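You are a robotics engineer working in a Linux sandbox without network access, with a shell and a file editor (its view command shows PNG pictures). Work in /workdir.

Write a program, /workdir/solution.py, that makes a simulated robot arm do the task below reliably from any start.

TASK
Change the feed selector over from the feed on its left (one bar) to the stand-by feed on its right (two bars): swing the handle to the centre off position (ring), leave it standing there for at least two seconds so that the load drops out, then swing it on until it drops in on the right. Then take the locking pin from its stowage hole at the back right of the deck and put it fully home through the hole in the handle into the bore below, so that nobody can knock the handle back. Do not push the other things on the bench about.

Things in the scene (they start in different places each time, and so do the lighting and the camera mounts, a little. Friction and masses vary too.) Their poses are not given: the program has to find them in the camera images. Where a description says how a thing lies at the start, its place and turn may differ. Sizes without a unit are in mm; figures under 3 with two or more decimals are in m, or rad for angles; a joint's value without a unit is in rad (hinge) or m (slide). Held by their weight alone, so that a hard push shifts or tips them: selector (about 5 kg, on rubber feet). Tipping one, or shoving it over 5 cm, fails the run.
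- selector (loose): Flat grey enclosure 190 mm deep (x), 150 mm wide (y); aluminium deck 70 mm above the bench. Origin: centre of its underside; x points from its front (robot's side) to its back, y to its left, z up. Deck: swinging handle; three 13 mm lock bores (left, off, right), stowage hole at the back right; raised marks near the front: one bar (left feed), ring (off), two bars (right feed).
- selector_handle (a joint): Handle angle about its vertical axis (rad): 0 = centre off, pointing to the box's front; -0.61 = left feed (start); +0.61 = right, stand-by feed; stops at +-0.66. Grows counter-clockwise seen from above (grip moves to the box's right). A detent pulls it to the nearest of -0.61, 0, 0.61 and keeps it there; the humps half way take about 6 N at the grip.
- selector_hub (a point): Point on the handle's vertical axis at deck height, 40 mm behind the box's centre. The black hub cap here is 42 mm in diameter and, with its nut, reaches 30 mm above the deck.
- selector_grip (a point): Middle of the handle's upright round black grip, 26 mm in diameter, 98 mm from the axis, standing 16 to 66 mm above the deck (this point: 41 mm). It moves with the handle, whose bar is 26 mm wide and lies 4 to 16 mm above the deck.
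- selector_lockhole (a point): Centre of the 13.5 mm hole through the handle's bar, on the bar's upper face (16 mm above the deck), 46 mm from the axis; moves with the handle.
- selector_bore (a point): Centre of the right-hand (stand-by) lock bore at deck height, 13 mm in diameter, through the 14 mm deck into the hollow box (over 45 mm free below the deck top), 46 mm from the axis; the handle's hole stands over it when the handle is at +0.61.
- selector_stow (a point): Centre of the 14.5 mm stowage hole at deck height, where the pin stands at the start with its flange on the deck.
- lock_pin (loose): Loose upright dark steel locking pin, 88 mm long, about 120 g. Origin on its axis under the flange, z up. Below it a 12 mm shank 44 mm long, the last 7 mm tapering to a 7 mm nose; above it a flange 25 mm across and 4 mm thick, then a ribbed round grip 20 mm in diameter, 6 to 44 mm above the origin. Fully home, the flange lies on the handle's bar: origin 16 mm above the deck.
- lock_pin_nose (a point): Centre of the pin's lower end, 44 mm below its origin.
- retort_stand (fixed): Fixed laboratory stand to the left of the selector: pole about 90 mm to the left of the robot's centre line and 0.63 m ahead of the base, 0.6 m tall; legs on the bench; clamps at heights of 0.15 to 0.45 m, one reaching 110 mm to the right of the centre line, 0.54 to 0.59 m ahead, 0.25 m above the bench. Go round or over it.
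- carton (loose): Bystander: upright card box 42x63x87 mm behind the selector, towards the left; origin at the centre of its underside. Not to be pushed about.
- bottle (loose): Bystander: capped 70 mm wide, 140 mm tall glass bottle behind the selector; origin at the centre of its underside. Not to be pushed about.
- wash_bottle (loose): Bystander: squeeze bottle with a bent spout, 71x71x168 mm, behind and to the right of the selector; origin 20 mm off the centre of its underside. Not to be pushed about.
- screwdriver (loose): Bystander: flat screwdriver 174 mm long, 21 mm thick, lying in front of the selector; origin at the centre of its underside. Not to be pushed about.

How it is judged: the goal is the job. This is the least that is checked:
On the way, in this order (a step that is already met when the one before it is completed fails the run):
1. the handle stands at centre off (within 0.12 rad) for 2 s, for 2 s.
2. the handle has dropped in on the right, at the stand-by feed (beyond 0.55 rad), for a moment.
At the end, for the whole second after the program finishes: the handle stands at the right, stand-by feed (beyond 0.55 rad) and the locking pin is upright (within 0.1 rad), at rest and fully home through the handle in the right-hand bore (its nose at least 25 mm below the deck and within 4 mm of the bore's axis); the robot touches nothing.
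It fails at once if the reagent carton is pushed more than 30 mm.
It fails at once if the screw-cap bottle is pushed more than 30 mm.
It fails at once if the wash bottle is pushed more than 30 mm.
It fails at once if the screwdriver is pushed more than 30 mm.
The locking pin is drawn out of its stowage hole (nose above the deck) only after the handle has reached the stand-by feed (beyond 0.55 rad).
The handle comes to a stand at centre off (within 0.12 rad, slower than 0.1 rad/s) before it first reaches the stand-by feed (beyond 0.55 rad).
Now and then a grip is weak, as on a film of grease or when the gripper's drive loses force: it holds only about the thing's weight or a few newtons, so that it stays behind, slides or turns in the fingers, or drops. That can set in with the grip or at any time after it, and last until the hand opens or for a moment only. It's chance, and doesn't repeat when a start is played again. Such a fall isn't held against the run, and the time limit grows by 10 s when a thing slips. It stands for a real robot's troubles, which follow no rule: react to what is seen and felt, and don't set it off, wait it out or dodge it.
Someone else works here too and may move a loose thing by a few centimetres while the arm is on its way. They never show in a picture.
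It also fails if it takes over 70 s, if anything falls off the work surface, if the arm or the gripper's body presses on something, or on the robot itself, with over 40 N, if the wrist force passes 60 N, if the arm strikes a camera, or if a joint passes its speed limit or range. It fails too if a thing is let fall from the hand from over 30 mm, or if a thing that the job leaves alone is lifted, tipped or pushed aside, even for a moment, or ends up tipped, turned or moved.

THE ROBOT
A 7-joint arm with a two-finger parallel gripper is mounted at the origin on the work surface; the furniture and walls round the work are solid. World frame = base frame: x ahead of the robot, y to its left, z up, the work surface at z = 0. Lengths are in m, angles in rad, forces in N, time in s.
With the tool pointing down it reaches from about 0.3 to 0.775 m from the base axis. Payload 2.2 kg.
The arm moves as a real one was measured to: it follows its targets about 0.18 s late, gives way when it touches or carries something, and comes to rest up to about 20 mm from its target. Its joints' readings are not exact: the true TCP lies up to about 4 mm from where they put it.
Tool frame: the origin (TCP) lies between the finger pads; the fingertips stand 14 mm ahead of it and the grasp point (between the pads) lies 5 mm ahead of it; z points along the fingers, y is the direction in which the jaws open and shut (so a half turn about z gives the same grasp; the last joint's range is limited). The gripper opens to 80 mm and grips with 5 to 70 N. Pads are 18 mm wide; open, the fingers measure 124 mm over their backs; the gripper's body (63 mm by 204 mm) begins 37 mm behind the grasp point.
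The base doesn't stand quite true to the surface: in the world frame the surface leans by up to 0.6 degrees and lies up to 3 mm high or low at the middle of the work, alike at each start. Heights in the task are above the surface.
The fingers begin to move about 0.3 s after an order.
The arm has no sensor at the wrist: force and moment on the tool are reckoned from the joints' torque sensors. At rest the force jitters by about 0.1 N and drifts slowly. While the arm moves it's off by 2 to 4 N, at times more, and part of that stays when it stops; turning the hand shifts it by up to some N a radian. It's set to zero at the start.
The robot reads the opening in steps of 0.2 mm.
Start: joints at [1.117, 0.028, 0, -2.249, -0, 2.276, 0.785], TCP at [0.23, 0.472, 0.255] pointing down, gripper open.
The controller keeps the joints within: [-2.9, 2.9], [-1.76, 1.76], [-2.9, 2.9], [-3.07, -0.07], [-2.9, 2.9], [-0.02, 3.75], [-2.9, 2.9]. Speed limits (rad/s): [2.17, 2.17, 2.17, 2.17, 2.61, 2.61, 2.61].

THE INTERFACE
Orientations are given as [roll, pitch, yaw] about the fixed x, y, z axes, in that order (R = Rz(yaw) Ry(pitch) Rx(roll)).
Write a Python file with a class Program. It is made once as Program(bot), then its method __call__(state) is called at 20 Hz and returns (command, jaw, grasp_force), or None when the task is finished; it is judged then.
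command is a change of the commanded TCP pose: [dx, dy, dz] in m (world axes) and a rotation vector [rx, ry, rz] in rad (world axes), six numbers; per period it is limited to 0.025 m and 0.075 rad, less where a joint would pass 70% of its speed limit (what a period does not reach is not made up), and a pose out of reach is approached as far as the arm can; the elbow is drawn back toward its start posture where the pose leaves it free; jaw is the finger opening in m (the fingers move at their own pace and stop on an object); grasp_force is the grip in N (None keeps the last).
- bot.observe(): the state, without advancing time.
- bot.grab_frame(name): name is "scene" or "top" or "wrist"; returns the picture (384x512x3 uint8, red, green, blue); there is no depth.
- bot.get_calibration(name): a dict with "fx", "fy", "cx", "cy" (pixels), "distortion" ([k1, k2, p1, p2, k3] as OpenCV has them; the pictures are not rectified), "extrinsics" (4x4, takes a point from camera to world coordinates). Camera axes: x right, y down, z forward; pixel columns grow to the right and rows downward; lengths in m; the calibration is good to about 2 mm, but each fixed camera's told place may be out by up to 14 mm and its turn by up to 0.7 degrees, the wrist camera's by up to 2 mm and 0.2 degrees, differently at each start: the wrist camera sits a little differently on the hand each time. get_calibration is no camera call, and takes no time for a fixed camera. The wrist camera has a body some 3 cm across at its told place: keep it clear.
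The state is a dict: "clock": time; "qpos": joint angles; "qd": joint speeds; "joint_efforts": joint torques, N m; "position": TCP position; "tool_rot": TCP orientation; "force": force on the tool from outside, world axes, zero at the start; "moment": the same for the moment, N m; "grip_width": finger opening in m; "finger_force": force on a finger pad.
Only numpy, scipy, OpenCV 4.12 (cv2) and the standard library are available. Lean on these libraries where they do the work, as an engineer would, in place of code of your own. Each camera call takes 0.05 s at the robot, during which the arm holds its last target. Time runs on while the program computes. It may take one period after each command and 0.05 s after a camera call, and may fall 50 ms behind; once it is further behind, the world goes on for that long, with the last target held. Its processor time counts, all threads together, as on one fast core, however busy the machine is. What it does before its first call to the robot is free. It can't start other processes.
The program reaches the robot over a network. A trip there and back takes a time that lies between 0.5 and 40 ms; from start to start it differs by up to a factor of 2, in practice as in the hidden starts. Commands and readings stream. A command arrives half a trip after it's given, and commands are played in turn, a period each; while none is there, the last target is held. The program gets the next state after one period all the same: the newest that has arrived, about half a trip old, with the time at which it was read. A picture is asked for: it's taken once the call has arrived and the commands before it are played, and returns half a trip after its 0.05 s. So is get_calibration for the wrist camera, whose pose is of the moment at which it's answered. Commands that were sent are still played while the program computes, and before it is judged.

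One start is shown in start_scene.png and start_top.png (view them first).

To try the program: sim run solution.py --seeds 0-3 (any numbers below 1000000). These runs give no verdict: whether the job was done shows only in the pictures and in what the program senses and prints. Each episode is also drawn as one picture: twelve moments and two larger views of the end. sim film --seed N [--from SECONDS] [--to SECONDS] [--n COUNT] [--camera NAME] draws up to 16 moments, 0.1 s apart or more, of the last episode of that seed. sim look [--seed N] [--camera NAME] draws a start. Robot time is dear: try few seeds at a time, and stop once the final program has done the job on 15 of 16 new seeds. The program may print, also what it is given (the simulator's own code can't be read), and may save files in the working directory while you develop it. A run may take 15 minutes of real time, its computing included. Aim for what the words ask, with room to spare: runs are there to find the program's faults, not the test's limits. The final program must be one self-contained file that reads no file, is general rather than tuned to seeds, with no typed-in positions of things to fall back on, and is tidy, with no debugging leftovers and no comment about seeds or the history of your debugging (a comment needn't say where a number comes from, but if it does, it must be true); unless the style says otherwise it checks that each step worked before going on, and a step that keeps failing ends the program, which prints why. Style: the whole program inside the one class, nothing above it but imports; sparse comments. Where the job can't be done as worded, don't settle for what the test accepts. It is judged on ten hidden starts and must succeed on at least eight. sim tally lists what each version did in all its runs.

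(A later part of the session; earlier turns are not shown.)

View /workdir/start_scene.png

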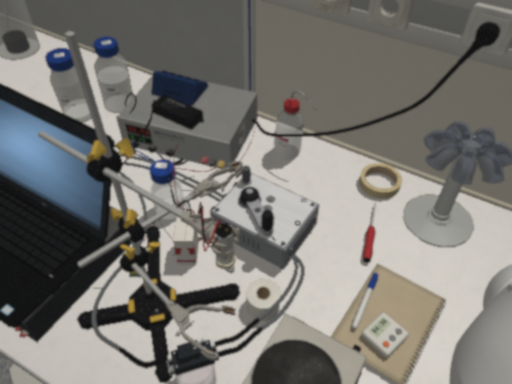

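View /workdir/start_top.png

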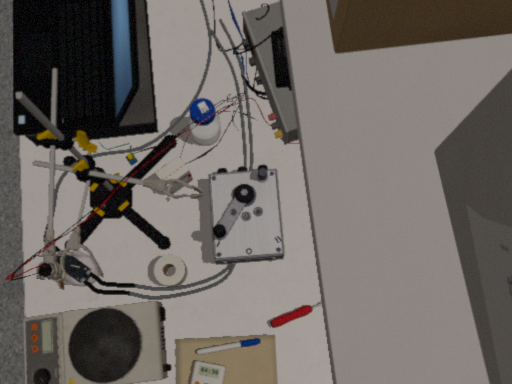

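```bash
cd /workdir; python3 - <<'E'
s=open('solution.py').read()
def rep(a,b):
    global s
    assert a in s,a
    s=s.replace(a,b)
def between(a,b,n):
    global s
    i=s.index(a);j=s.index(b,i);s=s[:i]+n+s[j:]
rep("0.092, 0.072","0.090, 0.070");rep("(0.0047, 0)","(0.005, 0)");rep("(0.0098, 0), (0.0125, 1)","(0.0102, 0), (0.013, 1)");rep("(0.0075, 1)","(0.0068, 1)")
rep("0.0245, near","0.0253, near");rep("0.021, near +","0.0193, near +")
between("        trials = np.tile(x","        x = trials[","""        trials = np.tile(x, (17 * 17 * 3, 1))
        trials[:, :3] += np.mgrid[-8:9, -8:9, -1:2].reshape(3, -1).T * [0.0013, 0.0013, 0.003]
""")
between("        wanted = self.gap","        command = self.gap",'''        advance = self.gap(self.history[-1], self.goal)
        step = 0.4 * self.gap(self.lagged, self.history.pop(0))
        self.lagged = self.shifted(self.lagged, step)
        self.history.append(self.goal)
        pace = np.linalg.norm(step * [1, 1, 1, 0.2, 0.2, 0.2]) / self.DT
        error = self.gap(self.reading(), self.lagged) * self.firmness
        gain = np.interp(pace, [0.03, 0.10], [1.0, 0.2])
        limit = np.repeat([0.03, 0.12], 3)
        self.trim = np.clip(self.trim + 0.07 * gain * self.trimming * error, -limit, limit)

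        jacobian = self.jacobian()
        inverse = jacobian.T @ np.linalg.inv(jacobian @ jacobian.T + 0.02 ** 2 * np.eye(6))
        stuck = np.abs(inverse @ jacobian @ self.state["qd"]) < 0.006
        self.push += 5 * inverse @ advance + stuck * np.clip(0.5 * inverse @ error, -0.003, 0.003)
        self.push = np.clip(self.push, -self.STICTION, self.STICTION)

        offset = self.trim + 0.6 * gain * error + jacobian @ self.push
''')
rep("[0.004, 0.016, 0.004, 0.016, 0.007, 0.012, 0.014]","[0.004, 0.016, 0.004, 0.014, 0.007, 0.009, 0.013]")
rep("[0.43, -0.26, 0.30]","[0.46, -0.25, 0.32]");rep("self.attitude(-0.3, 0.62)","self.attitude(-0.45, 0.4)")
rep("(-0.3 - yaw)","(-0.45 - yaw)");rep("((0, 0, 0), (0, -0.04, 0.02), (-0.03, 0.03, 0.02))","((0, 0, 0), (0.02, -0.04, -0.03), (-0.02, 0.03, 0))")
between("        rows = [[*p, 0.02","        rows += [[x, self.WALL","""        rows = [[*p, 0.012, 0.035, 1] for x in (0.552, 0.575) for z in (0.245, 0.26)
                for p in np.linspace([x + 0.03, 0.0, z], [x, -0.10, z], 6)]
""")
rep("[[0, 0, -0.069], [0.032, 0.102, 0.037]]","[[0, 0, -0.065], [0.032, 0.102, 0.033]]")
rep("[[0, 0, -0.135], [0.046, 0.080, 0.030]]","[[0, 0, -0.130], [0.043, 0.050, 0.035]]")
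between("    def grip_pose","    def straddle",'''    def grip_pose(self, angle, stance, back=0.0, up=0.0):
        """Hand pose astride the grip. It leans only towards the base, which keeps the elbow up."""
        twist, lean = stance
        share = np.clip(0.5 - 0.5 * angle / self.FEED, 0, 1)
        yaw = self.box_yaw() + twist * share
        point = self.apply(self.box, self.on_handle(angle, self.GRIP_ARM, 0.045))
        point += [-back * np.cos(yaw), -back * np.sin(yaw), up]
        bearing = np.arctan2(point[1], point[0])
        lean = 0.1 + (lean - 0.1) * share
        return self.pads_at(point, self.attitude(bearing, lean) * Rotation.from_euler("z", bearing - yaw))

    def plan_handle(self, angle):
        """The stance, and the way in from the front or from above, with most room."""
        spheres = self.obstacles(False)
        plans = []
        for twist, lean, back in itertools.product((-0.6, -0.4, -0.2, 0.0), (0.1, 0.2, 0.3), (0.02, 0.05)):
            stance, entry = (twist, lean), np.array([back, 0.06 - back])
            poses = [self.grip_pose(angle, stance, *(share * entry)) for share in (0.5, 1)]
            poses += [self.grip_pose(a, stance) for a in (angle, -0.3, 0)]
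            poses += [self.grip_pose(angle, stance, entry[0] + 0.015, entry[1] + 0.05)]
            plans.append((self.crowding(poses, spheres).max() + 0.3 * lean - 0.05 * twist + back,
                          stance, tuple(entry)))
        print("plan", min(plans))
        return min(plans)[1:]

    def change_over(self):
        rested = False
        for _ in range(3):
            angle = self.handle_angle()
            angle = -self.FEED if angle is None else angle
            stance, (back, up) = self.plan_handle(angle)
            self.jaw = 0.06
            if (yield from self.hover(lambda: self.grip_pose(angle, stance, back + 0.015, up + 0.05), 0.006)):
                angle = yield from self.straddle(stance, back, up)
                if angle is not None and not rested:
                    angle = yield from self.swing(angle, 0.0, stance)
                    rested = yield from self.rest_at_off(angle)
                if angle is not None and rested:
                    angle = yield from self.swing(angle, self.FEED, stance)
                self.jaw = 0.05
                yield from self.travel((self.goal[0] + [-0.012, 0, 0.04], self.goal[1]), 0.1)
                if rested and angle is not None and angle > 0.57:
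                    return
            yield from self.survey()
        raise self.Failed("the handle could not be changed over")

''')
between("    def straddle","    def rest_at_off",'''    def straddle(self, stance, back, up):
        """Bring the open fingers on either side of the grip; returns the handle angle."""
        angle = self.handle_angle()
        if angle is None:
            return None
        yield from self.travel(self.grip_pose(angle, stance, back, up), 0.1)
        if not (yield from self.move(self.grip_pose(angle, stance), 0.06, 12.0)):
            return None
        yield from self.settle(0.003)
        angle = self.handle_angle() if self.look() else None
        if angle is None or np.linalg.norm(self.grip_pose(angle, stance)[0] - self.goal[0]) > 0.012:
            return None
        yield from self.travel(self.grip_pose(angle, stance), 0.05)
        return angle

    def swing(self, start, end, stance):
        """Lead the grip between loosely closed fingers, free it, and see where it stands."""
        yield from self.set_jaw(0.030)
        self.trimming = 0.2
        yield from self.follow(lambda u: self.grip_pose(start + u * (end - start), stance),
                               0.4 + 2.2 * abs(end - start), 22.0)
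        self.trimming = 1.0
        yield from self.settle(0.002, 1.0)
        yield from self.set_jaw(0.042)
        return self.handle_angle() if self.look() else None

''')
rep("for lean in (0.0, 0.15, 0.3, 0.45)","for lean in (0.0, 0.15, 0.3)");rep("0.1 * lean\n","0.3 * lean\n")
open('solution.py','w').write(s)
E
python3 dev/t1.py | head -16; bash dev/go.sh 10;python3 dev/v.py last img 'range(0,20)'; python3 dev/v.py last log 4 70 4;python3 dev/q.py '[(2,50,20)]'
```

View /workdir/m.png

```text
0 True 0.28 (195, 222) [ 542.4  -322.31   66.53] [  0.56  -0.1  -14.78]
1 True 0.07 (151, 186) [ 538.92 -323.89   66.52] [  0.78   0.33 -15.25]
2 True 0.06 (120, 161) [ 540.62 -323.01   67.15] [  0.99   0.02 -15.07]
3 True 0.06 (127, 178) [ 541.93 -323.76   66.91] [  1.16  -0.08 -14.96]
4 True 0.07 (118, 162) [ 542.9  -323.69   67.38] [  0.99  -0.42 -14.96]
5 True 0.06 (128, 164) [ 543.52 -323.86   68.22] [  1.04  -0.1  -15.03]
6 True 0.07 (194, 222) [ 541.74 -323.89   66.9 ] [  0.69   0.02 -15.1 ]
7 True 0.06 (82, 127) [ 541.21 -325.1    67.41] [  0.12   0.59 -16.25]
0 True 0.26 (188, 218) [ 542.31 -184.11   69.7 ] [ 0.68 -0.41 15.72]
1 True 0.06 (121, 153) [ 538.66 -181.48   68.73] [ 1.25 -0.82 16.28]
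2 True 0.06 (116, 153) [ 540.36 -185.4    71.31] [ 1.69 -0.97 15.75]
3 True 0.06 (132, 165) [ 540.19 -187.17   71.5 ] [ 1.45 -0.81 15.34]
4 True 0.06 (131, 163) [ 544.19 -191.86   75.17] [ 0.94 -1.32 15.  ]
5 True 0.06 (125, 153) [ 541.04 -186.19   71.75] [ 1.34 -0.78 15.75]
6 True 0.06 (175, 205) [ 540.94 -185.57   68.64] [ 0.87 -0.06 15.18]
7 True 0.07 (95, 130) [ 549.95 -187.87   82.03] [-0.39 -0.39 15.  ]
seed 10: ran (50.21 s, 2.16 s of it while the program computed)
  peaks (forces smoothed over 0.04 s; joint_speed as a share of its limit): {'wrist_N': 8.45, 'joint_speed': 0.49}
  printed:
    0 5.5 look True (195, 222) [ 571.  -221.1   66.8] [ 0.001 -0.002 -0.249] w 79.9
       angle -0.604982117888133
    plan (np.float64(1.218094013389203), (-0.2, 0.3), (np.float64(0.05), np.float64(0.009999999999999995)))
    1 8.1 look True (147, 175) [ 567.  -217.2   64.6] [ 0.007  0.002 -0.245] w 59.9
       angle -0.6038065235402108
    2 10.3 look True (111, 142) [ 569.3 -216.3   65.9] [ 0.011 -0.003 -0.245] w 59.9
       angle -0.6047395418697954
    3 15.1 look True (87, 121) [ 569.4 -218.5   66.2] [ 0.006  0.    -0.246] w 42.0
       angle 0.0021583180579702126
    4 17.6 look True (87, 119) [ 569.2 -218.5   65.9] [ 0.007 -0.001 -0.245] w 42.0
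       angle 0.001612258231561418
    5 21.9 look True (80, 119) [ 569.9 -220.    65.8] [ 0.     0.002 -0.252] w 42.0
       angle 0.6159729108352812
    6 25.1 look True (193, 222) [ 569.3 -220.5   63. ] [ 0.003  0.    -0.253] w 49.9
    plan 0.1685966748392709 -1.0000000000000002 -4.440892098500626e-16 0.0 {'wash': array([ 0.62021572, -0.43757749,  0.133     ]), 'glass': array([ 0.73756269, -0.15404687,  0.13      ])}
    7 28.8 look True (121, 152) [ 569.4 -221.6   64.6] [ 0.    -0.    -0.253] w 40.0
    9 33.9 look False (13, 95) [ 569.4 -221.6   64.6] [ 0.    -0.    -0.253] w 40.0
    10 35.1 look False (17, 96) [ 569.4 -221.6   64.6] [ 0.    -0.    -0.253] w 19.1
    12 37.5 look True (41, 81) [ 570.6 -219.7   61.6] [-0.003 -0.    -0.256] w 19.1
    13 38.6 look True (68, 96) [ 564.8 -220.5   65.8] [ 0.003 -0.002 -0.218] w 19.1
    14 40.2 look True (138, 159) [ 567.5 -222.    65.8] [-0.007 -0.002 -0.252] w 19.1
    15 42.4 look True (135, 158) [ 569.  -219.8   66.2] [-0.006 -0.002 -0.249] w 19.1
    16 43.6 look True (127, 155) [ 568.5 -220.7   64.8] [-0.007 -0.002 -0.25 ] w 19.1
    17 45.5 look True (100, 129) [ 568.6 -220.2   65.9] [-0.008 -0.    -0.25 ] w 19.1
    18 46.4 look True (101, 130) [ 568.5 -220.3   66. ] [-0.007 -0.    -0.25 ] w 34.0
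    19 48.7 look True (154, 184) [ 568.  -221.4   66. ] [-0.007 -0.003 -0.251] w 34.0
    saved 2149601
seed 10 drawn, picture: /workdir/pics/film_5_10.png
1 run
4.02 [ 282.8 -138.7  327.6] e [ 3.7 -2.  -7.6 10.3 15.6  5. ] tr [ 2.1 -3.4  5.3] F [1.3 1.9 0.2] 79.9 0 survey/travel/move/follow
4.22 [ 305.1 -152.2  327.7] e [ 6.3 -4.3 -7.7 11.2 19.3  7.5] tr [ 2.4 -3.7  4.9] F [1.1 3.  0.1] 79.9 0 survey/travel/move/follow
4.42 [ 335.2 -172.5  326.5] e [ 8.3 -4.1 -6.5  7.7 15.6  8.3] tr [ 2.9 -3.9  4.5] F [ 1.2  1.  -0.3] 79.9 0 survey/travel/move/follow
4.62 [ 370.7 -193.9  326.5] e [ 7.7 -4.7 -6.5  6.2 11.1  7.1] tr [ 3.3 -4.1  4.1] F [ 0.5  1.4 -0.9] 79.9 0 survey/travel/move/follow
4.82 [ 405.8 -214.4  325.5] e [ 5.7 -5.1 -5.5  1.7  7.2  8.4] tr [ 3.7 -4.4  3.8] F [-0.7  1.7 -0.8] 79.9 0 survey/travel/move/follow
5.02 [ 435.9 -232.4  323.6] e [ 2.7 -4.1 -3.6 -3.4  5.  11.8] tr [ 3.9 -4.7  3.6] F [ 1.3  2.7 -0.7] 79.9 0 survey/travel/move/follow
5.22 [ 455.7 -246.7  321.3] e [-0.6 -0.2 -1.3 -0.1  2.3 12.9] tr [ 3.9 -4.8  3.4] F [ 0.8  1.5 -0.6] 79.9 0 survey/settle
5.42 [ 462.8 -252.2  319.6] e [-3.5  2.6  0.4  3.4 -1.1 12. ] tr [ 3.2 -4.3  3.4] F [ 1.6  2.2 -0.4] 79.9 0 survey/settle
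6.07 [ 463.3 -251.8  320.1] e [-3.4  2.  -0.3  3.6 -1.7  4.8] tr [ 2.2 -3.7  3.4] F [ 0.7  2.2 -0.5] 79.9 0 ver/hover/travel/move/follow
6.27 [ 460.9 -243.7  310.6] e [  0.3  -0.3   2.3  -5.7 -12.5   2.5] tr [ 1.8 -3.4  3.4] F [0.9 2.1 0.5] 79.7 0 ver/hover/travel/move/follow
6.47 [ 461.6 -228.7  292.7] e [  2.8  -0.3   2.4  -5.4 -18.   -7.8] tr [ 1.9 -3.4  3.6] F [1.6 1.2 2.6] 63.1 0 ver/hover/travel/move/follow
6.67 [ 466.  -208.6  268.8] e [  2.9   1.2   0.8  -2.  -17.5  -7.9] tr [ 2.1 -3.4  3.7] F [ 1.7 -0.7  1.6] 60.2 0 ver/hover/travel/move/follow
6.87 [ 469.9 -185.5  239.6] e [  4.1   2.6   1.3   0.2 -17.8  -5.8] tr [ 2.3 -3.3  3.7] F [1.5 0.6 0.8] 59.9 0 ver/hover/travel/move/follow
7.07 [ 473.8 -161.6  210.8] e [  5.    2.    2.3   0.3 -17.9  -5.2] tr [ 2.6 -3.2  3.9] F [ 2.4  0.5 -0.3] 59.9 0 ver/hover/travel/move/follow
7.27 [ 477.6 -141.1  187. ] e [  5.2   0.2   4.1  -0.4 -18.8  -5.5] tr [ 2.8 -3.1  4. ] F [2.3 0.4 1.5] 59.9 0 ver/hover/travel/move/follow
7.47 [ 479.8 -129.4  171.9] e [  5.1  -1.4   7.2  -1.2 -20.6  -5.3] tr [ 3.5 -3.2  4.9] F [1.9 2.  2.3] 59.9 0 change_over/hover/settle
7.67 [ 482.5 -128.2  171.4] e [ 2.7 -0.6  5.4  1.5 -7.9 -2.9] tr [ 4.6 -3.6  6.8] F [0.1 1.6 0.8] 59.9 0 change_over/hover/settle
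7.87 [ 488.4 -129.9  176.6] e [-3.1  1.3 -0.1  4.3  7.8 -0.2] tr [ 4.4 -3.4  7.3] F [ 1.3  1.3 -0.7] 59.9 0 change_over/hover/settle
8.07 [ 489.9 -130.   178.9] e [-4.7  1.4 -2.4  5.3 12.7 -0.8] tr [ 3.1 -3.   6.8] F [ 0.6  1.4 -0.4] 59.9 0 change_over/hover/settle
8.46 [ 486.6 -128.3  175.9] e [-1.3 -0.2  0.3  1.6 -1.  -2.1] tr [ 2.4 -2.9  6.7] F [3.  1.7 2.2] 59.9 0 /straddle/travel/move/follow
8.66 [ 486.6 -129.   174.7] e [ 0.4 -0.2 -7.9  1.2  2.7  1.8] tr [ 2.5 -3.   6.1] F [1.7 1.8 3.2] 59.9 0 /straddle/travel/move/follow
8.86 [ 488.2 -130.4  162. ] e [  2.2  -0.  -14.3   1.3  12.1  10.2] tr [ 2.5 -3.   5.2] F [0.2 1.4 2.7] 59.9 0 /straddle/travel/move/follow
9.06 [ 490.5 -130.8  138.2] e [ 2.9 -0.7 -7.7  0.9  7.  10.7] tr [ 2.8 -3.1  4.2] F [ 3.  -0.2  1.9] 59.9 0 ge_over/straddle/move/follow
9.26 [ 493.8 -132.1  124.6] e [ 1.9 -0.4  0.7 -0.2 -0.7  8.6] tr [ 3.4 -3.2  3.7] F [ 1.5 -0.4 -0. ] 59.9 0 ge_over/straddle/move/follow
9.46 [ 500.  -135.1  122.9] e [ 3.4 -1.1  0.   0.8  2.2  4.9] tr [ 4.  -3.4  4. ] F [ 1.2  0.8 -1.9] 59.9 0 ge_over/straddle/move/follow
9.66 [ 511.3 -140.6  123.7] e [ 4.2 -1.3 -3.5  2.   7.6  6.1] tr [ 4.6 -3.6  3.6] F [ 0.6  2.2 -2.1] 59.9 0 ge_over/straddle/move/follow
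9.86 [ 524.6 -146.9  120. ] e [ 3.4 -0.9 -2.6  1.5  5.3  7. ] tr [ 5.2 -3.7  3.1] F [-0.3  2.3  0.2] 59.9 0 ge_over/straddle/move/follow
10.06 [ 536.  -152.2  115.1] e [0.8 0.2 0.3 1.4 3.7 6.6] tr [ 5.6 -3.8  3. ] F [-0.4  2.6  1. ] 59.9 0 change_over/straddle/settle
10.26 [ 541.1 -154.2  112.8] e [-1.9  1.   2.1  0.8  2.4  5. ] tr [ 5.3 -3.5  3.4] F [0.1 2.2 0. ] 59.9 0 change_over/straddle/settle
10.68 [ 541.5 -153.5  112.8] e [-1.9  0.2  2.1 -0.1  2.4  3.3] tr [ 4.7 -3.4  4. ] F [-0.3  2.3 -0.1] 59.9 0 /straddle/travel/move/follow
10.88 [ 545.  -152.   115.1] e [-3.8 -0.6  0.8  0.8  8.3 -0.7] tr [ 4.  -3.5  4.5] F [-0.2  1.2  0.3] 59.9 0 ange_over/swing/set_jaw/wait
11.07 [ 549.4 -152.   120.4] e [-7.7 -0.4 -4.2  3.  18.2 -2.5] tr [ 2.2 -3.6  3.8] F [-0.5  1.8 -0. ] 59.9 0 ange_over/swing/set_jaw/wait
11.28 [ 548.4 -152.7  121.6] e [-6.6  0.2 -5.3  1.2 12.6 -1. ] tr [ 0.1 -3.7  2.3] F [0.4 2.2 0.2] 47.4 0 ange_over/swing/set_jaw/wait
11.47 [ 543.9 -153.6  118.3] e [-2.2  1.2 -2.1 -2.1  0.1  2.6] tr [-1.  -3.4  1.3] F [2.  1.4 1.5] 31.1 0 ange_over/swing/set_jaw/wait
11.68 [ 541.2 -152.8  116.1] e [ 0.6  0.4  0.2 -3.6 -5.6  2.6] tr [-1.1 -3.2  1.2] F [2.6 1.1 1.7] 30.0 0 change_over/swing/follow
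11.88 [ 541.2 -152.8  116.1] e [ 0.4  0.3  0.2 -3.7 -5.1  3. ] tr [-1.  -3.2  1.2] F [2.5 1.1 1.5] 30.0 0 change_over/swing/follow
12.07 [ 539.9 -154.7  115.5] e [-0.4  0.2  0.7 -3.1 -1.9  3.4] tr [-1.  -3.2  1.3] F [3.  2.3 1.5] 30.0 0 change_over/swing/follow
12.28 [ 537.3 -157.3  115. ] e [-2.  -1.5  1.1 -1.7  4.7  1.6] tr [-1.1 -3.2  1.3] F [4.6 2.6 0.7] 30.0 1 change_over/swing/follow
12.47 [ 534.5 -160.   115.1] e [-4.6 -5.1  1.  -2.7  7.  -1.2] tr [-1.3 -3.4  1.4] F [6.1 4.5 1.4] 30.0 2 change_over/swing/follow
12.68 [ 530.2 -164.4  115.3] e [-5.8 -8.6  0.7 -5.4  6.4 -3.6] tr [-1.5 -3.7  1.4] F [6.5 7.8 0.9] 30.0 3 change_over/swing/follow
12.88 [ 525.3 -170.   115.4] e [ -5.7 -11.6   0.5  -7.1   5.9  -6.5] tr [-1.7 -4.1  1.4] F [4.2 9.  1.8] 30.2 4 change_over/swing/follow
13.07 [ 518.8 -179.2  115.9] e [ -2.9 -10.7  -0.1  -7.6   1.7  -7.4] tr [-1.9 -4.6  1.4] F [ 1.3  7.8 -1.5] 30.0 2 change_over/swing/follow
13.28 [ 514.7 -202.8  120.6] e [-1.3  5.9 -4.8  4.9 17.7  4.9] tr [-2.  -4.7  1.3] F [1.9 1.  0.1] 30.0 0 change_over/swing/follow
13.47 [ 511.7 -206.5  119.7] e [ 0.5  5.5 -4.   2.6  7.6  2.8] tr [-2.  -3.5  0.5] F [2.9 1.2 0. ] 30.0 0 change_over/swing/settle
13.68 [ 510.7 -202.6  116.8] e [ 1.2  0.5 -1.1 -2.2 -2.  -1.9] tr [-1.7 -3.1 -0.1] F [1.9 0.6 1.8] 30.0 0 change_over/swing/settle
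13.88 [ 509.5 -202.3  113.7] e [ 2.4  0.   2.  -4.3 -7.  -1.4] tr [-1.2 -3.   0.2] F [2.6 0.8 2.3] 30.0 0 change_over/swing/settle
14.07 [ 509.8 -202.5  113.9] e [ 2.1  0.2  1.8 -4.  -6.4 -1.2] tr [-0.5 -3.   0.7] F [1.9 1.1 1.6] 30.0 0 change_over/swing/settle
14.28 [ 511.5 -203.3  115.3] e [ 0.4  1.   0.4 -1.9 -1.4 -1. ] tr [-0.2 -2.8  1. ] F [1.4 2.1 0.3] 30.0 0 change_over/swing/settle
14.47 [ 512.1 -203.6  115.8] e [-0.2  1.3 -0.1 -1.4 -0.1 -1. ] tr [-0.3 -2.4  1. ] F [ 0.8  2.6 -0.1] 30.0 0 ange_over/swing/set_jaw/wait
14.68 [ 512.1 -203.6  115.8] e [-0.2  1.3 -0.1 -1.4 -0.1 -1. ] tr [-0.3 -2.1  1. ] F [ 0.8  2.6 -0.2] 30.0 0 ange_over/swing/set_jaw/wait
14.88 [ 512.2 -203.2  115.8] e [-0.3  1.  -0.1 -1.4 -0.1 -1.6] tr [-0.4 -1.8  0.9] F [ 1.2  2.5 -0.2] 40.4 0 ange_over/swing/set_jaw/wait
15.07 [ 512.4 -202.8  115.8] e [-0.5  0.5 -0.1 -1.4 -0.1 -2.5] tr [-0.5 -1.6  0.9] F [ 1.1  2.5 -0.4] 42.0 0 change_over/rest_at_off/wait
15.47 [ 511.8 -202.6  115.3] e [ 0.1  0.3  0.4 -1.9 -1.3 -2.5] tr [-0.5 -1.5  1. ] F [ 1.5  2.5 -0.4] 42.0 0 change_over/rest_at_off/wait
15.68 [ 511.2 -202.4  114.8] e [ 0.7  0.1  0.9 -2.3 -2.5 -2.5] tr [-0.4 -1.4  1.2] F [ 1.7  2.4 -0.4] 42.0 0 change_over/rest_at_off/wait
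15.88 [ 511.2 -202.3  114.8] e [ 0.7  0.   0.9 -2.1 -2.7 -2.7] tr [-0.2 -1.4  1.4] F [ 1.7  2.3 -0.5] 42.0 0 change_over/rest_at_off/wait
16.07 [ 511.2 -202.2  114.8] e [ 0.7 -0.   0.9 -1.9 -2.8 -2.9] tr [ 0.  -1.4  1.7] F [ 1.5  2.2 -0.3] 42.0 0 change_over/rest_at_off/wait
16.27 [ 511.4 -202.3  114.9] e [ 0.5  0.1  0.8 -1.3 -2.  -2.8] tr [ 0.2 -1.4  1.9] F [ 1.5  2.2 -0.5] 42.0 0 change_over/rest_at_off/wait
16.48 [ 511.8 -202.4  115.3] e [ 0.1  0.1  0.4 -0.5  0.1 -2.1] tr [ 0.3 -1.4  2. ] F [ 1.7  2.6 -0.8] 42.0 0 change_over/rest_at_off/wait
16.68 [ 512.2 -202.5  116.2] e [-0.3  0.2 -0.5  0.   1.8 -1.6] tr [ 0.2 -1.4  2. ] F [ 1.5  2.3 -1.1] 42.0 0 change_over/rest_at_off/wait
16.88 [ 512.3 -202.5  116.6] e [-0.4  0.3 -1.   0.3  2.6 -1.3] tr [ 0.1 -1.3  1.8] F [ 1.4  2.5 -0.7] 42.0 0 change_over/rest_at_off/wait
17.07 [ 512.3 -202.5  116.6] e [-0.4  0.2 -1.   0.3  2.6 -1. ] tr [-0.  -1.2  1.5] F [ 1.3  2.5 -0.6] 42.0 0 change_over/rest_at_off/wait
17.27 [ 512.2 -202.4  116.5] e [-0.3  0.1 -0.9  0.1  2.3 -0.8] tr [-0.1 -1.2  1.2] F [ 1.4  2.3 -0.5] 42.0 0 change_over/rest_at_off/wait
17.48 [ 511.1 -201.9  115.6] e [ 0.8 -0.4  0.1 -0.8 -0.  -0.6] tr [-0.  -1.2  1.1] F [ 1.9  1.7 -0.5] 42.0 0 change_over/rest_at_off/wait
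17.88 [ 510.  -201.5  114.7] e [ 1.9 -0.8  1.  -1.7 -2.2 -0.3] tr [ 0.4 -1.4  1.3] F [ 2.2  1.9 -0.5] 42.0 0 ange_over/swing/set_jaw/wait
18.07 [ 510.  -201.5  114.7] e [ 1.9 -0.8  1.  -1.7 -2.3 -0.3] tr [ 0.9 -1.6  1.6] F [ 2.1  1.8 -0.6] 42.0 0 ange_over/swing/set_jaw/wait
18.27 [ 510.  -201.7  114.7] e [ 1.9 -0.6  0.9 -1.4 -2.3  0. ] tr [ 1.5 -1.8  1.9] F [ 1.4  1.5 -0.4] 31.6 0 ange_over/swing/set_jaw/wait
18.48 [ 511.3 -203.1  116.1] e [ 0.5  0.8 -0.4  0.6  0.9  0.9] tr [ 1.8 -1.8  2. ] F [ 1.1  2.3 -1.1] 30.0 0 change_over/swing/follow
18.68 [ 511.3 -203.6  115.9] e [ 0.5 -0.4 -0.2  1.3  1.   0.4] tr [ 1.8 -1.7  1.9] F [ 1.3  2.4 -0.1] 30.0 0 change_over/swing/follow
18.88 [ 509.8 -204.8  113.5] e [ 1.4 -2.7  2.2  2.1  1.   3.9] tr [ 1.9 -1.8  2. ] F [1.2 2.1 0.2] 30.0 0 change_over/swing/follow
19.07 [ 509.8 -207.5  114. ] e [ 0.3 -6.1  1.7  0.9  2.5  8.3] tr [ 1.9 -2.1  2.1] F [0.6 3.2 0. ] 30.0 0 change_over/swing/follow
19.27 [ 508.1 -214.   114.1] e [ 1.3 -7.9  1.5 -0.9 -1.6  9. ] tr [ 2.  -2.4  2.2] F [1.1 7.7 0.1] 30.0 2 change_over/swing/follow
19.48 [ 507.3 -219.1  114.1] e [  2.  -12.6   1.4  -3.4  -3.8   8.2] tr [ 2.  -2.9  2.3] F [-0.2  9.5  1.5] 30.0 3 change_over/swing/follow
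19.68 [ 506.6 -226.4  114.1] e [  3.7 -15.3   1.4  -5.9  -8.4   5.5] tr [ 2.2 -3.4  2.3] F [-1.7 10.5  1. ] 30.0 3 change_over/swing/follow
19.88 [ 507.2 -240.2  114.2] e [  4.8 -10.5   1.3  -3.9  -6.4   8.4] tr [ 2.4 -4.   2.4] F [-1.7  4.8 -0.5] 30.0 1 change_over/swing/follow
20.07 [ 513.4 -262.4  115.2] e [ 0.7  4.6  0.2  6.2  9.8 16. ] tr [ 2.5 -4.   2.4] F [1.1 1.9 0.1] 30.0 0 change_over/swing/follow
20.27 [ 514.6 -263.7  113. ] e [ 0.9  1.6  2.4  0.2 -0.1 12.9] tr [ 2.6 -3.5  2.7] F [0.  0.7 2.2] 30.0 1 change_over/swing/settle
20.48 [ 514.6 -263.4  113.1] e [ 1.2  0.3  2.3  0.1 -0.3 10. ] tr [ 2.9 -3.4  3.4] F [0.1 0.9 0.8] 30.0 0 change_over/swing/settle
20.68 [ 518.1 -264.7  116. ] e [-2.3  1.4 -0.6  3.6  6.8  6.3] tr [ 2.7 -3.1  3.6] F [-0.5  2.1  0.7] 30.0 0 change_over/swing/settle
20.88 [ 520.  -265.4  117.6] e [-4.1  2.2 -2.2  5.5 10.6  5.2] tr [ 1.7 -2.6  3.1] F [-0.4  1.7  0.1] 30.0 0 change_over/swing/settle
21.07 [ 519.4 -265.1  117.3] e [-3.5  1.9 -1.9  4.2  7.7  4.5] tr [ 0.6 -2.   2.5] F [-0.3  1.3  0.4] 30.0 0 change_over/swing/settle
21.27 [ 518.1 -264.5  116.4] e [-2.2  1.2 -1.1  0.9  1.1  3.7] tr [-0.1 -1.6  2.1] F [0.7 0.8 1. ] 30.0 0 ange_over/swing/set_jaw/wait
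21.48 [ 516.7 -263.8  115.2] e [-0.9  0.5  0.2 -0.7 -2.2  3.1] tr [-0.5 -1.4  2. ] F [1.4 0.  0.9] 30.0 0 ange_over/swing/set_jaw/wait
21.68 [ 516.5 -263.6  115. ] e [-0.6  0.4  0.4 -1.  -2.8  2.7] tr [-0.7 -1.3  2.1] F [1.3 0.7 0.8] 37.7 0 ange_over/swing/set_jaw/wait
21.88 [ 516.8 -263.8  115.9] e [-0.9  0.5 -0.5 -0.2 -1.5  2.1] tr [-0.9 -1.1  2.1] F [1.  0.8 0.2] 42.0 0 ange_over/swing/set_jaw/wait
22.27 [ 516.9 -263.9  116.4] e [-1.1  0.6 -0.7  0.2 -0.7  1.4] tr [-1.2 -1.   1.9] F [ 1.1  0.5 -0. ] 42.0 0 ange_over/travel/move/follow
22.47 [ 515.1 -262.9  117.8] e [-2.1 -0.4  7.3 -0.5 -2.3  0.5] tr [-1.5 -0.9  2.5] F [ 1.8  0.6 -0.8] 42.4 0 ange_over/travel/move/follow
< truncated lines 135-170 >
...] tr [ 1.5 -2.9  4.1] F [ 1.5  1.4 -0.2] 40.0 0 lock/settle
30.27 [ 631.4 -280.5  133.2] e [ 0.1  3.6  1.5  4.  -0.5  1.6] tr [ 1.7 -2.   4.8] F [ 2.3  0.6 -0.4] 40.0 0 lock/settle
30.47 [ 633.1 -278.7  134. ] e [-1.5  1.8  0.6  2.3  2.4  1.2] tr [ 1.5 -1.2  5.1] F [ 2.2  0.1 -0.2] 40.0 0 lock/settle
30.67 [ 636.  -275.3  137.5] e [-4.5 -1.6 -2.9  3.3  8.  -3.6] tr [ 0.5 -1.4  4.7] F [ 1.6  0.  -0.7] 40.0 0 lock/settle
30.87 [ 636.5 -275.5  139.7] e [-4.9 -1.4 -5.1  4.2 10.7 -3.1] tr [-0.9 -1.8  3.3] F [1.9 0.8 0. ] 40.0 0 lock/settle
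31.07 [ 630.9 -278.   135.6] e [ 0.6  1.  -1.   1.1 -1.3  3.6] tr [-1.4 -1.9  2.5] F [2.9 2.2 2. ] 40.0 0 lock/settle
31.27 [ 627.9 -279.8  132.6] e [ 3.6  2.9  2.  -1.  -6.9  7.7] tr [-0.5 -1.1  2.9] F [3.1 2.4 1.3] 40.0 0 lock/settle
31.59 [ 629.9 -275.3  132.6] e [ 1.6 -1.6  1.9 -3.3 -5.8  1.3] tr [ 0.1 -1.1  3.4] F [0.8 1.  0.4] 40.0 0 lock/move/follow
31.79 [ 630.2 -273.6  130.7] e [ 1.4 -3.3 -0.3 -4.5 -7.9 -1. ] tr [ 0.5 -1.9  3.6] F [2.1 0.9 0.9] 40.0 0 lock/move/follow
31.99 [ 630.6 -274.6  122.5] e [ 0.9 -2.4 -1.6 -2.6 -4.4 -0.1] tr [ 0.7 -2.6  3.3] F [3.9 1.7 1. ] 40.0 0 lock/move/follow
32.19 [ 629.3 -278.3  109.9] e [ 2.2  1.4 -1.   0.5 -2.9  5. ] tr [ 1.  -2.6  3.1] F [3.6 1.2 0.3] 40.0 0 lock/move/follow
32.39 [ 628.  -279.1   97.4] e [ 3.5  2.2  1.1 -0.3 -4.5  6.7] tr [ 1.7 -2.1  3.1] F [2.1 0.8 0.2] 40.0 0 lock/move/follow
32.59 [ 628.9 -277.9   90.8] e [ 2.6  1.   2.7 -0.6 -3.7  4.8] tr [ 2.6 -1.6  3.7] F [0.5 0.3 0.5] 40.0 0 lock/settle
32.79 [ 632.8 -273.3   91.6] e [-1.3 -3.6  1.1 -0.7  0.1 -3.1] tr [ 2.6 -2.2  4.3] F [0.4 0.6 0.3] 40.0 0 lock/settle
32.99 [ 633.7 -273.1   92.3] e [-2.1 -3.8  0.3  0.   1.6 -3.9] tr [ 2.1 -3.3  4.4] F [0.1 0.4 0.7] 40.0 0 lock/settle
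33.19 [ 631.8 -277.3   92.3] e [-0.3  0.4  0.3  2.   0.8  2. ] tr [ 1.7 -3.8  4.5] F [0.6 1.5 0.4] 40.0 0 lock/settle
33.39 [ 630.2 -281.1   92.3] e [1.4 4.2 0.3 2.3 0.6 7.8] tr [ 2.  -2.8  4.5] F [-0.   1.8  0.9] 40.0 0 lock/settle
33.59 [ 631.  -279.3   92.3] e [0.6 2.4 0.3 1.2 1.1 4.6] tr [ 2.3 -1.9  4.6] F [0.6 0.3 0.5] 40.0 0 lock/settle
33.79 [ 633.1 -274.5   92.3] e [-1.5 -2.4  0.3  0.   1.6 -2.8] tr [ 2.1 -2.1  4.7] F [ 1.1 -0.4  0.3] 40.0 0 lock/settle
34.45 [ 631.5 -278.1   92.3] e [0.  1.2 0.3 1.3 1.1 2.4] tr [ 1.7 -2.6  4.8] F [2.5 0.2 1.2] 40.0 0 lock/set_jaw/wait
34.65 [ 631.5 -278.1   92.3] e [0.1 1.2 0.3 1.3 1.1 2.5] tr [ 1.7 -2.3  4.8] F [2.6 0.3 1.2] 40.0 0 lock/set_jaw/wait
34.85 [ 631.5 -278.1   92.3] e [0.  1.2 0.3 1.3 1.1 2.4] tr [ 1.7 -1.9  4.9] F [2.5 0.2 1.2] 32.2 0 lock/set_jaw/wait
35.05 [ 631.7 -277.7   92.4] e [-0.2  0.8  0.2  1.3  1.3  1.4] tr [ 1.7 -1.7  5. ] F [ 2.3 -0.3  0.8] 19.1 40 lock/set_jaw/wait
35.72 [ 631.9 -277.3   92.5] e [-0.4  0.4  0.2  1.3  1.4  0.5] tr [ 1.6 -1.5  5. ] F [ 2.1 -0.5 -0.2] 19.1 40 lock/travel/move/follow
35.92 [ 632.6 -277.5   96.1] e [-1.1  0.6  1.5  2.3  3.6  0.4] tr [ 1.4 -1.4  5.3] F [ 2.1 -0.2 -0.7] 19.1 40 lock/travel/move/follow
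36.12 [ 631.7 -277.2  104. ] e [-0.2  0.3  3.8 -0.2 -2.5  0.4] tr [ 1.3 -1.3  5.9] F [ 2.7  0.2 -1. ] 19.1 40 lock/travel/move/follow
36.32 [ 632.4 -277.5  117.3] e [-0.9  0.6  0.7  0.5 -0.6  0.8] tr [ 1.2 -1.2  6.4] F [ 1.9  0.2 -0.2] 19.1 40 lock/travel/move/follow
36.63 [ 632.7 -277.5  126. ] e [-1.2  0.6 -3.5  0.3  1.   1.7] tr [ 0.8 -1.   5.1] F [ 1.3 -0.5 -0.1] 19.1 40 lock/travel/move/follow
36.83 [ 631.8 -277.1  125.3] e [-0.3  0.2  3.5 -0.7 -1.3  1.7] tr [ 0.7 -1.   5.3] F [ 2.2 -0.8  0.3] 19.1 40 lock/travel/move/follow
37.03 [ 631.8 -277.1  133.6] e [-0.2  0.2  5.7 -0.6 -1.4  1.7] tr [ 0.7 -0.9  6.5] F [ 2.1  0.3 -0.1] 19.1 40 lock/travel/move/follow
37.23 [ 631.6 -277.1  150.6] e [-0.   0.2 -0.4  0.1 -0.6  1.7] tr [ 0.6 -0.9  6.9] F [ 2.1  1.2 -0.2] 19.1 40 lock/travel/move/follow
37.43 [ 631.4 -277.1  160.8] e [ 0.1  0.2 -3.8  0.9  0.9  1.7] tr [ 0.7 -0.8  6.1] F [ 2.4  1.8 -1.4] 19.1 40 lock/settle
37.83 [ 630.4 -276.6  160.1] e [ 1.2 -0.3 -1.8 -0.3 -1.9  1.7] tr [ 0.8 -0.9  5.3] F [ 2.2  2.2 -1.1] 19.1 40 lock/travel/move/follow
38.02 [ 630.3 -276.6  160.1] e [-1.6  0.4 -1.6 -0.4 -2.  13.5] tr [ 0.9 -0.9  5. ] F [ 1.9  2.3 -1.9] 19.1 40 lock/travel/move/follow
38.23 [ 627.3 -275.3  158.9] e [-7.4  1.5 -0.6 -3.8 -1.4 28.7] tr [ 0.6 -0.8  4.9] F [ 4.   1.  -1.7] 19.1 40 lock/travel/move/follow
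38.42 [ 617.  -273.1  158.2] e [ -8.3   2.2  -0.1 -12.2   1.8  33.7] tr [ 0.1 -0.7  4.9] F [ 3.   0.9 -2.3] 19.1 40 lock/travel/move/follow
38.81 [ 600.2 -268.4  159.8] e [ -0.1  -0.3  -2.  -13.3   2.6 -34. ] tr [-0.2 -0.6  4.9] F [ 3.3 -0.6 -3.1] 19.1 40 lock/travel/move/follow
39.01 [ 599.1 -266.7  159.8] e [ -2.8  -0.6  -1.8 -12.6   2.3   3.1] tr [-0.5 -0.8  4.5] F [ 3.5 -0.2 -2.7] 19.1 40 lock/travel/move/follow
39.21 [ 594.6 -264.5  158.3] e [-5.9  1.5  0.9 -8.1  1.4 26.9] tr [-0.8 -0.7  4.4] F [ 2.2  0.5 -1. ] 19.1 40 lock/travel/move/follow
39.41 [ 584.9 -258.4  159.8] e [ -7.3   1.8   1.2 -13.2   1.9  31. ] tr [-1.2 -0.6  4.5] F [ 2.9  2.6 -1.4] 19.1 40 lock/travel/move/follow
39.61 [ 573.  -252.   163.3] e [ -5.7   1.5  -0.6 -14.7   2.7  22.7] tr [-1.6 -0.5  4.5] F [ 1.   1.1 -1.7] 19.1 40 lock/travel/move/follow
39.81 [ 564.2 -246.8  165.3] e [ -2.1  -0.6  -1.7 -14.1   2.5   1.8] tr [-2.  -0.5  4.3] F [ 0.6  1.3 -2.4] 19.1 40 lock/settle
40.01 [ 561.1 -245.6  165.1] e [  0.1  -1.4  -1.4 -10.2   2.5  -7. ] tr [-2.1 -0.9  3.8] F [ 0.6  1.1 -2.3] 19.1 40 lock/settle
40.41 [ 559.2 -246.5  163.3] e [ 1.9 -0.5  0.4 -8.5  0.2 -5. ] tr [-1.9 -1.2  3.7] F [ 1.5  1.6 -2.1] 19.1 40 lock/travel/move/follow
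40.61 [ 559.2 -246.1  163. ] e [ 2.2 -0.8  0.  -7.6 -0.8 -5.6] tr [-1.3 -1.4  3.8] F [ 1.5  1.4 -1.5] 19.1 40 lock/travel/move/follow
40.81 [ 559.7 -246.5  159.2] e [ 2.5 -0.7  1.  -4.1 -0.6 -6.2] tr [-0.6 -1.6  3.9] F [-0.5  2.  -0.7] 19.1 40 lock/travel/move/follow
41.01 [ 560.1 -247.2  155.4] e [ 2.9 -0.2  2.2 -1.1  0.4 -6. ] tr [ 0.2 -1.7  4.4] F [-0.2  1.7 -0.7] 19.1 40 lock/settle
41.21 [ 560.9 -247.4  155.1] e [ 2.3 -0.1  1.9  1.1 -0.2 -6.9] tr [ 0.9 -1.8  5. ] F [-0.8  1.6 -0.9] 19.1 40 lock/settle
41.41 [ 561.1 -247.4  155.2] e [ 2.1 -0.   1.8  3.3 -0.7 -7.7] tr [ 1.5 -1.8  5.5] F [-0.9  1.3 -1.2] 19.1 40 lock/settle
41.61 [ 560.8 -247.6  154.4] e [ 2.4  0.1  2.5  4.4 -2.6 -7.8] tr [ 2.1 -1.8  6.1] F [-0.5  1.4 -1.2] 19.1 40 lock/settle
41.81 [ 561.7 -246.7  154.8] e [ 1.5 -0.8  2.1  4.7 -1.6 -8.4] tr [ 2.6 -1.9  6.8] F [-0.6  0.8 -1.8] 19.1 40 lock/settle
42.01 [ 563.2 -245.2  155.5] e [-0.  -2.3  1.4  0.5  1.9 -4.2] tr [ 2.8 -2.4  7.2] F [-0.6  0.7 -2.4] 19.1 40 lock/settle
42.21 [ 562.  -248.2  155.6] e [1.2 0.7 1.3 1.7 1.6 2.1] tr [ 2.9 -2.6  7.6] F [ 0.8  1.5 -2.8] 19.1 40 lock/settle
42.41 [ 561.5 -249.4  155.7] e [1.7 1.9 1.2 2.5 0.6 4.2] tr [ 3.4 -2.   8. ] F [ 1.1  0.8 -2.5] 19.1 40 lock/move/follow
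42.79 [ 564.2 -244.2  156.2] e [-0.9 -3.2  0.5  0.3  1.5 -2. ] tr [ 3.2 -2.8  8.2] F [ 0.3  0.2 -2. ] 19.1 40 lock/move/follow
42.99 [ 563.  -247.9  156.2] e [ 0.4  0.7 -1.6  2.7  0.9  3.4] tr [ 3.2 -3.2  8. ] F [ 0.6  1.6 -1. ] 19.1 40 lock/move/follow
43.19 [ 562.9 -248.   153.5] e [ 0.9  1.3 -3.   1.8 -2.5  3.6] tr [ 3.4 -2.7  7.2] F [0.9 0.4 0.1] 19.1 40 lock/move/follow
43.39 [ 563.1 -246.6  147.2] e [ 1.   0.4 -1.5  1.7 -5.9  0.9] tr [ 3.6 -2.7  6.7] F [ 0.3 -0.8  1.4] 19.1 40 lock/move/follow
43.59 [ 562.4 -247.5  140.6] e [ 2.   1.7  1.   1.3 -8.   2.5] tr [ 4.1 -2.3  6.6] F [-0.  -1.8  0.6] 19.1 40 lock/move/follow
43.98 [ 562.7 -247.1  136.8] e [ 1.9  1.5  2.8  1.6 -8.2  1.6] tr [ 4.1 -2.3  6.6] F [ 0.3 -2.5 -0.2] 19.1 40 lock/move/follow
44.18 [ 562.5 -247.1  136.1] e [ 2.1  1.5  1.1  2.2 -9.6  1.4] tr [ 4.1 -2.3  6.6] F [ 0.9 -2.4  0.5] 19.1 40 lock/move/follow
44.38 [ 562.1 -247.1  132. ] e [  2.4   1.3   0.1   2.4 -11.6   1.3] tr [ 4.1 -2.3  6.6] F [ 1.3 -1.3 -0.2] 19.1 40 lock/move/follow
44.58 [ 561.9 -247.7  124.2] e [  2.6   1.8   0.8   2.7 -11.8   2.3] tr [ 4.1 -2.3  6.6] F [ 1.3 -0.9 -0.6] 19.1 40 lock/move/follow
44.78 [ 561.7 -247.7  115.1] e [  2.6   1.6   2.4   2.2 -11.6   3.1] tr [ 4.1 -2.3  6.6] F [ 2.  -0.1 -0.3] 19.1 40 lock/move/follow
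44.98 [ 561.8 -247.6  108.3] e [  2.5   1.3   3.    2.1 -10.6   3.6] tr [ 4.1 -2.3  6.6] F [ 2.   0.2 -0.8] 19.1 40 lock/move/follow
45.18 [ 562.2 -247.7  108.2] e [ 2.1  1.2 -0.4  2.6 -8.9  4.2] tr [ 4.1 -2.3  6.6] F [0.9 1.3 1.4] 19.1 40 lock/wait
45.38 [ 562.2 -247.7  108.2] e [ 2.   1.2 -1.1  2.7 -8.9  4.7] tr [ 4.1 -2.3  6.6] F [0.8 1.2 1.5] 19.1 40 lock/wait
45.77 [ 562.2 -247.7  108.1] e [ 2.   1.2 -1.1  2.9 -9.   5.3] tr [ 4.1 -2.3  6.6] F [0.7 1.3 1.8] 19.1 40 lock/set_jaw/wait
45.97 [ 562.2 -247.7  108.1] e [ 2.   1.2 -1.1  2.9 -9.   5.5] tr [ 4.1 -2.3  6.6] F [0.7 1.2 1.8] 19.1 40 lock/set_jaw/wait
46.17 [ 562.4 -246.9  107.5] e [ 1.8  0.4 -0.5  1.9 -9.1  5.5] tr [ 4.1 -2.3  6.6] F [1.4 1.1 0.3] 31.1 0 lock/set_jaw/wait
46.37 [ 562.5 -246.2  106.6] e [ 1.7 -0.3  0.4  1.4 -9.4  5. ] tr [ 4.2 -2.3  6.7] F [1.6 0.6 0.7] 34.0 0 lock/rise/travel/move/follow
46.76 [ 563.3 -246.6  107. ] e [ 0.9  0.1  0.9  1.6 -5.8  7.3] tr [ 4.6 -2.3  6.8] F [ 1.2  1.1 -0.6] 34.0 0 lock/rise/travel/move/follow
46.96 [ 568.5 -248.5  118.3] e [-4.3  2.  -0.7  5.5 13.5  9.6] tr [ 4.2 -2.1  6.9] F [ 2.3  1.2 -2.1] 34.0 0 lock/rise/travel/move/follow
47.16 [ 567.3 -248.2  134.3] e [-3.1  1.7  0.5  3.2  7.7  3.8] tr [ 3.8 -1.8  6.9] F [ 1.7  1.5 -3.5] 34.0 0 lock/rise/travel/move/follow
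47.36 [ 566.5 -247.9  152.3] e [-2.3  1.4 -0.5  2.9  6.1  3.8] tr [ 3.5 -1.7  6.9] F [ 0.9  2.3 -1.8] 34.0 0 lock/rise/travel/move/follow
47.56 [ 566.  -247.8  165.6] e [-1.8  1.3 -5.2  3.2  7.2  3.5] tr [ 3.1 -1.4  6.1] F [ 0.5  1.9 -0.8] 34.0 0 lock/settle
47.76 [ 565.1 -247.2  166.7] e [-0.9  0.7 -4.9  1.9  4.5  1.5] tr [ 2.7 -1.1  4.5] F [0.7 1.8 0.1] 34.0 0 lock/settle
47.96 [ 562.8 -245.7  163.6] e [ 1.4 -0.8 -1.6 -0.9 -1.9  0.3] tr [ 2.8 -1.2  3.7] F [0.3 2.1 1. ] 34.0 0 lock/settle
48.16 [ 561.5 -244.9  159.3] e [ 2.7 -1.6  2.7 -3.9 -8.6 -0.1] tr [ 3.5 -1.6  4. ] F [ 0.7  1.2 -0.5] 34.0 0 lock/settle
48.36 [ 562.9 -245.5  160.1] e [ 1.4 -1.   1.8 -1.8 -3.4 -0.1] tr [ 4.1 -2.   4.7] F [-0.2  2.6 -0.5] 34.0 0 lock/settle
48.56 [ 566.7 -247.2  163.9] e [-2.5  0.7 -1.9  2.7  6.8 -0.1] tr [ 3.8 -1.9  4.5] F [-0.8  2.3 -1.8] 34.0 0 lock/settle
2.02 [ 0.96 -0.83 -0.07 -2.83 -0.05  2.    0.82] [-523    0 -222    1 -186   -1  128] [-17  22  -3  18  -6   2  15] 0.185
3.02 [ 0.25 -0.83 -0.3  -2.82 -0.23  2.    0.97] [-734   -2 -159   23 -122  -24  120] [-14 -12   8  12  -1 -24  20] 0.182
4.02 [-0.12 -0.83 -0.31 -2.79 -0.26  2.02  1.01] [-30 204  65 107   0 375  -4] [  7  37 -13   6   2  14  -9] 0.188
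5.02 [-0.19 -0.31 -0.31 -2.53 -0.14  2.59  0.86] [ -27  452   -2  282  187  385 -162] [  5  20 -10  10   6   7 -22] 0.195
6.47 [-0.25 -0.18 -0.22 -2.51 -0.05  2.69  0.8 ] [  -5  140  169 -125   53  195  106] [-1  0  3 -2 -2 20 11] 0.189
7.47 [-0.21  0.06 -0.05 -2.59  0.    2.93  0.97] [ 16 117  51   0   0 100  65] [-1 -8  1  6  9  6 -2] 0.135
8.66 [-0.21  0.06 -0.05 -2.58  0.01  2.95  0.97] [-17  64   6   1  32 154   1] [-1 22  2  2  9 17 -9] 0.127
9.66 [-0.24  0.26 -0.02 -2.49  0.02  3.06  0.95] [-23 155  -1 239  -2 -92 -14] [ -8  18   8  20   3 -10  -9] 0.127
10.88 [-0.26  0.35 -0.01 -2.36  0.02  3.03  0.94] [ 2 -4 25 58  2  0  0] [ 0 -9 -3 -8 -2 -9 -1] 0.158
11.88 [-0.26  0.34 -0.01 -2.37  0.02  3.01  0.94] [1 0 1 0 2 2 0] [ 3  0 -3 -2 -3  9  1] 0.162
12.88 [-0.31  0.32 -0.   -2.38  0.02  2.94  0.83] [ -86  -36   13   -2  -10 -133 -164] [-12  -5 -11  -5  -6  -4 -11] 0.178
13.88 [-0.38  0.32  0.   -2.36  0.01  2.87  0.75] [ 0  3 -1  0  0  2  0] [ 5 -1 -3  2 -4  5  7] 0.201
14.88 [-0.38  0.32  0.   -2.35  0.01  2.88  0.75] [ 7 -1  1  1  2  0  1] [ 5 -1 -3 -3 -3  2  6] 0.199
16.07 [-0.37  0.32 -0.   -2.36  0.01  2.88  0.75] [ 4  0 -3 -1  0 -1  0] [ 3 -1 -3  0 -2  2  5] 0.199
17.07 [-0.37  0.32 -0.   -2.36  0.01  2.88  0.75] [ 0  0  1 -3 -2 -1  1] [ 2  2 -2  0 -2 -1  3] 0.197
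18.27 [-0.37  0.32 -0.   -2.36  0.01  2.88  0.75] [  0   1 -15   5  -5 -13   3] [ 1  2 -1  5 -1 -1  1] 0.198
19.27 [-0.39  0.33 -0.01 -2.33 -0.    2.83  0.71] [ -54   18    4   76   -1 -146 -118] [-18   5   5  13   6  -7 -27] 0.216
20.27 [-0.47  0.4  -0.   -2.19 -0.    2.69  0.57] [ -1   0  14  14   0 -71 -17] [ -1  -5   4   0  -1  -5 -10] 0.211
21.27 [-0.47  0.4   0.   -2.18 -0.    2.68  0.56] [  0   0   1  -4  -1 -20  -2] [-1 -3  1 -8  0  4 -4] 0.21
22.47 [-0.47  0.39  0.   -2.19 -0.    2.68  0.56] [  -3 -110    0  -53   -1  -67   -8] [ -3 -20   1  -9   2  -9  -4] 0.211
23.47 [-0.49  0.1  -0.01 -2.32  0.02  2.64  0.59] [  -3 -619   -7 -301   57   38  180] [  3 -44   4 -44  14  19  13] 0.22
24.47 [-0.49 -0.23 -0.01 -2.49  0.04  2.66  0.7 ] [  0   6  13 -15   0   0   7] [ 1 19  2 14  3  5  6] 0.228
25.68 [-0.49 -0.19 -0.   -2.47  0.04  2.66  0.74] [   2   77   25  187  -35 -286  409] [ -8  19  10  23 -20 -19  36] 0.228
26.68 [-0.49  0.24  0.02 -1.99 -0.02  2.24  1.32] [ 21 131  -1 155  -3   1  66] [ -2  -9   1  -1   7 -12  -3] 0.191
27.68 [-0.44  0.52  0.02 -1.75 -0.02  2.27  1.38] [ -3  -3 -14  44   0   1  17] [ -4 -21  -1 -22   1   2  -3] 0.167
28.68 [-0.44  0.5   0.02 -1.76 -0.02  2.27  1.38] [  1   5  -5 -56   1   2  -1] [-3  1  0 -7  1  2 -4] 0.168
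29.87 [-0.43  0.64  0.02 -1.66 -0.02  2.29  1.38] [  0 216  -6 199   1  17   1] [-2  9 -2 20  0 -2  1] 0.158
30.87 [-0.42  0.66  0.01 -1.62 -0.01  2.29  1.38] [ -1   0  -9 -10   7 -11   0] [-3  2 -1 -9  1 -1 -2] 0.153
31.99 [-0.42  0.68  0.01 -1.64 -0.01  2.31  1.38] [  0  96 -18  -1   0 134  -1] [-2  6 -1  4  0  7 -2] 0.155
32.99 [-0.42  0.73  0.01 -1.63 -0.01  2.36  1.38] [-4  2 -3  0 -2  3  1] [-5 -1 -2 -1  1 -2 -3] 0.154
34.45 [-0.42  0.73  0.01 -1.63 -0.01  2.36  1.38] [-1  0  0 -1  0  1 -1] [ 0 -1  1 -1  0 -2 -1] 0.154
35.92 [-0.42  0.73  0.01 -1.63 -0.01  2.36  1.38] [  0 -49  -1  -2   0 -74   0] [ 0 -4  1 -2  0 -6 -1] 0.154
37.03 [-0.42  0.66  0.01 -1.63 -0.01  2.29  1.38] [  -1 -129   -1    1    1 -126    0] [  0 -11   0  -3   0  -6  -1] 0.154
38.23 [-0.43  0.61  0.01 -1.65 -0.01  2.26  1.23] [ -86  -96   87 -190    1   85 -739] [ -5 -22   3 -40  -6  21 -27] 0.156
39.41 [-0.5   0.48  0.09 -1.86 -0.04  2.34  0.65] [-102 -193  108 -279  -26   79 -779] [  0 -23  -1 -35 -16  15 -19] 0.179
40.61 [-0.52  0.41  0.11 -1.98 -0.05  2.38  0.4 ] [ 48   7 -43  -1  -1  -1  -2] [ 6  4 -4  6 -8  2 13] 0.19
41.61 [-0.48  0.42  0.07 -1.98 -0.05  2.4   0.4 ] [ 22   2 -17   2   1   0   1] [-1  1  2  9  7 -7  3] 0.19
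42.79 [-0.46  0.42  0.06 -1.97 -0.03  2.4   0.4 ] [ 2  0 -9  0  2  0  2] [-4  1 -2  3  1 -4 -4] 0.19
43.98 [-0.45  0.46  0.04 -1.97 -0.03  2.42  0.4 ] [ 8  0 -7 -1  1 -1  0] [-1 -5  4 -1  5  3 -3] 0.19
44.98 [-0.44  0.51  0.03 -1.97 -0.03  2.47  0.4 ] [ 7 51 -5 -2  4 56 -1] [-3 -4  5 -1  6  5 -6] 0.19
46.17 [-0.44  0.52  0.02 -1.97 -0.03  2.48  0.4 ] [10 13 -1 -2  6  6 -1] [-4  2  5  0  4 10 -9] 0.19
47.36 [-0.43  0.44  0.02 -1.96 -0.01  2.41  0.39] [   0 -164    1    3    8 -154   -3] [ 0 -3  1 -5  0 -5 -3] 0.189
48.36 [-0.43  0.42  0.02 -1.97 -0.01  2.38  0.38] [-3 -2  0 32  2 41 -1] [ 0  0  0  4  0 -1  0] 0.19
```

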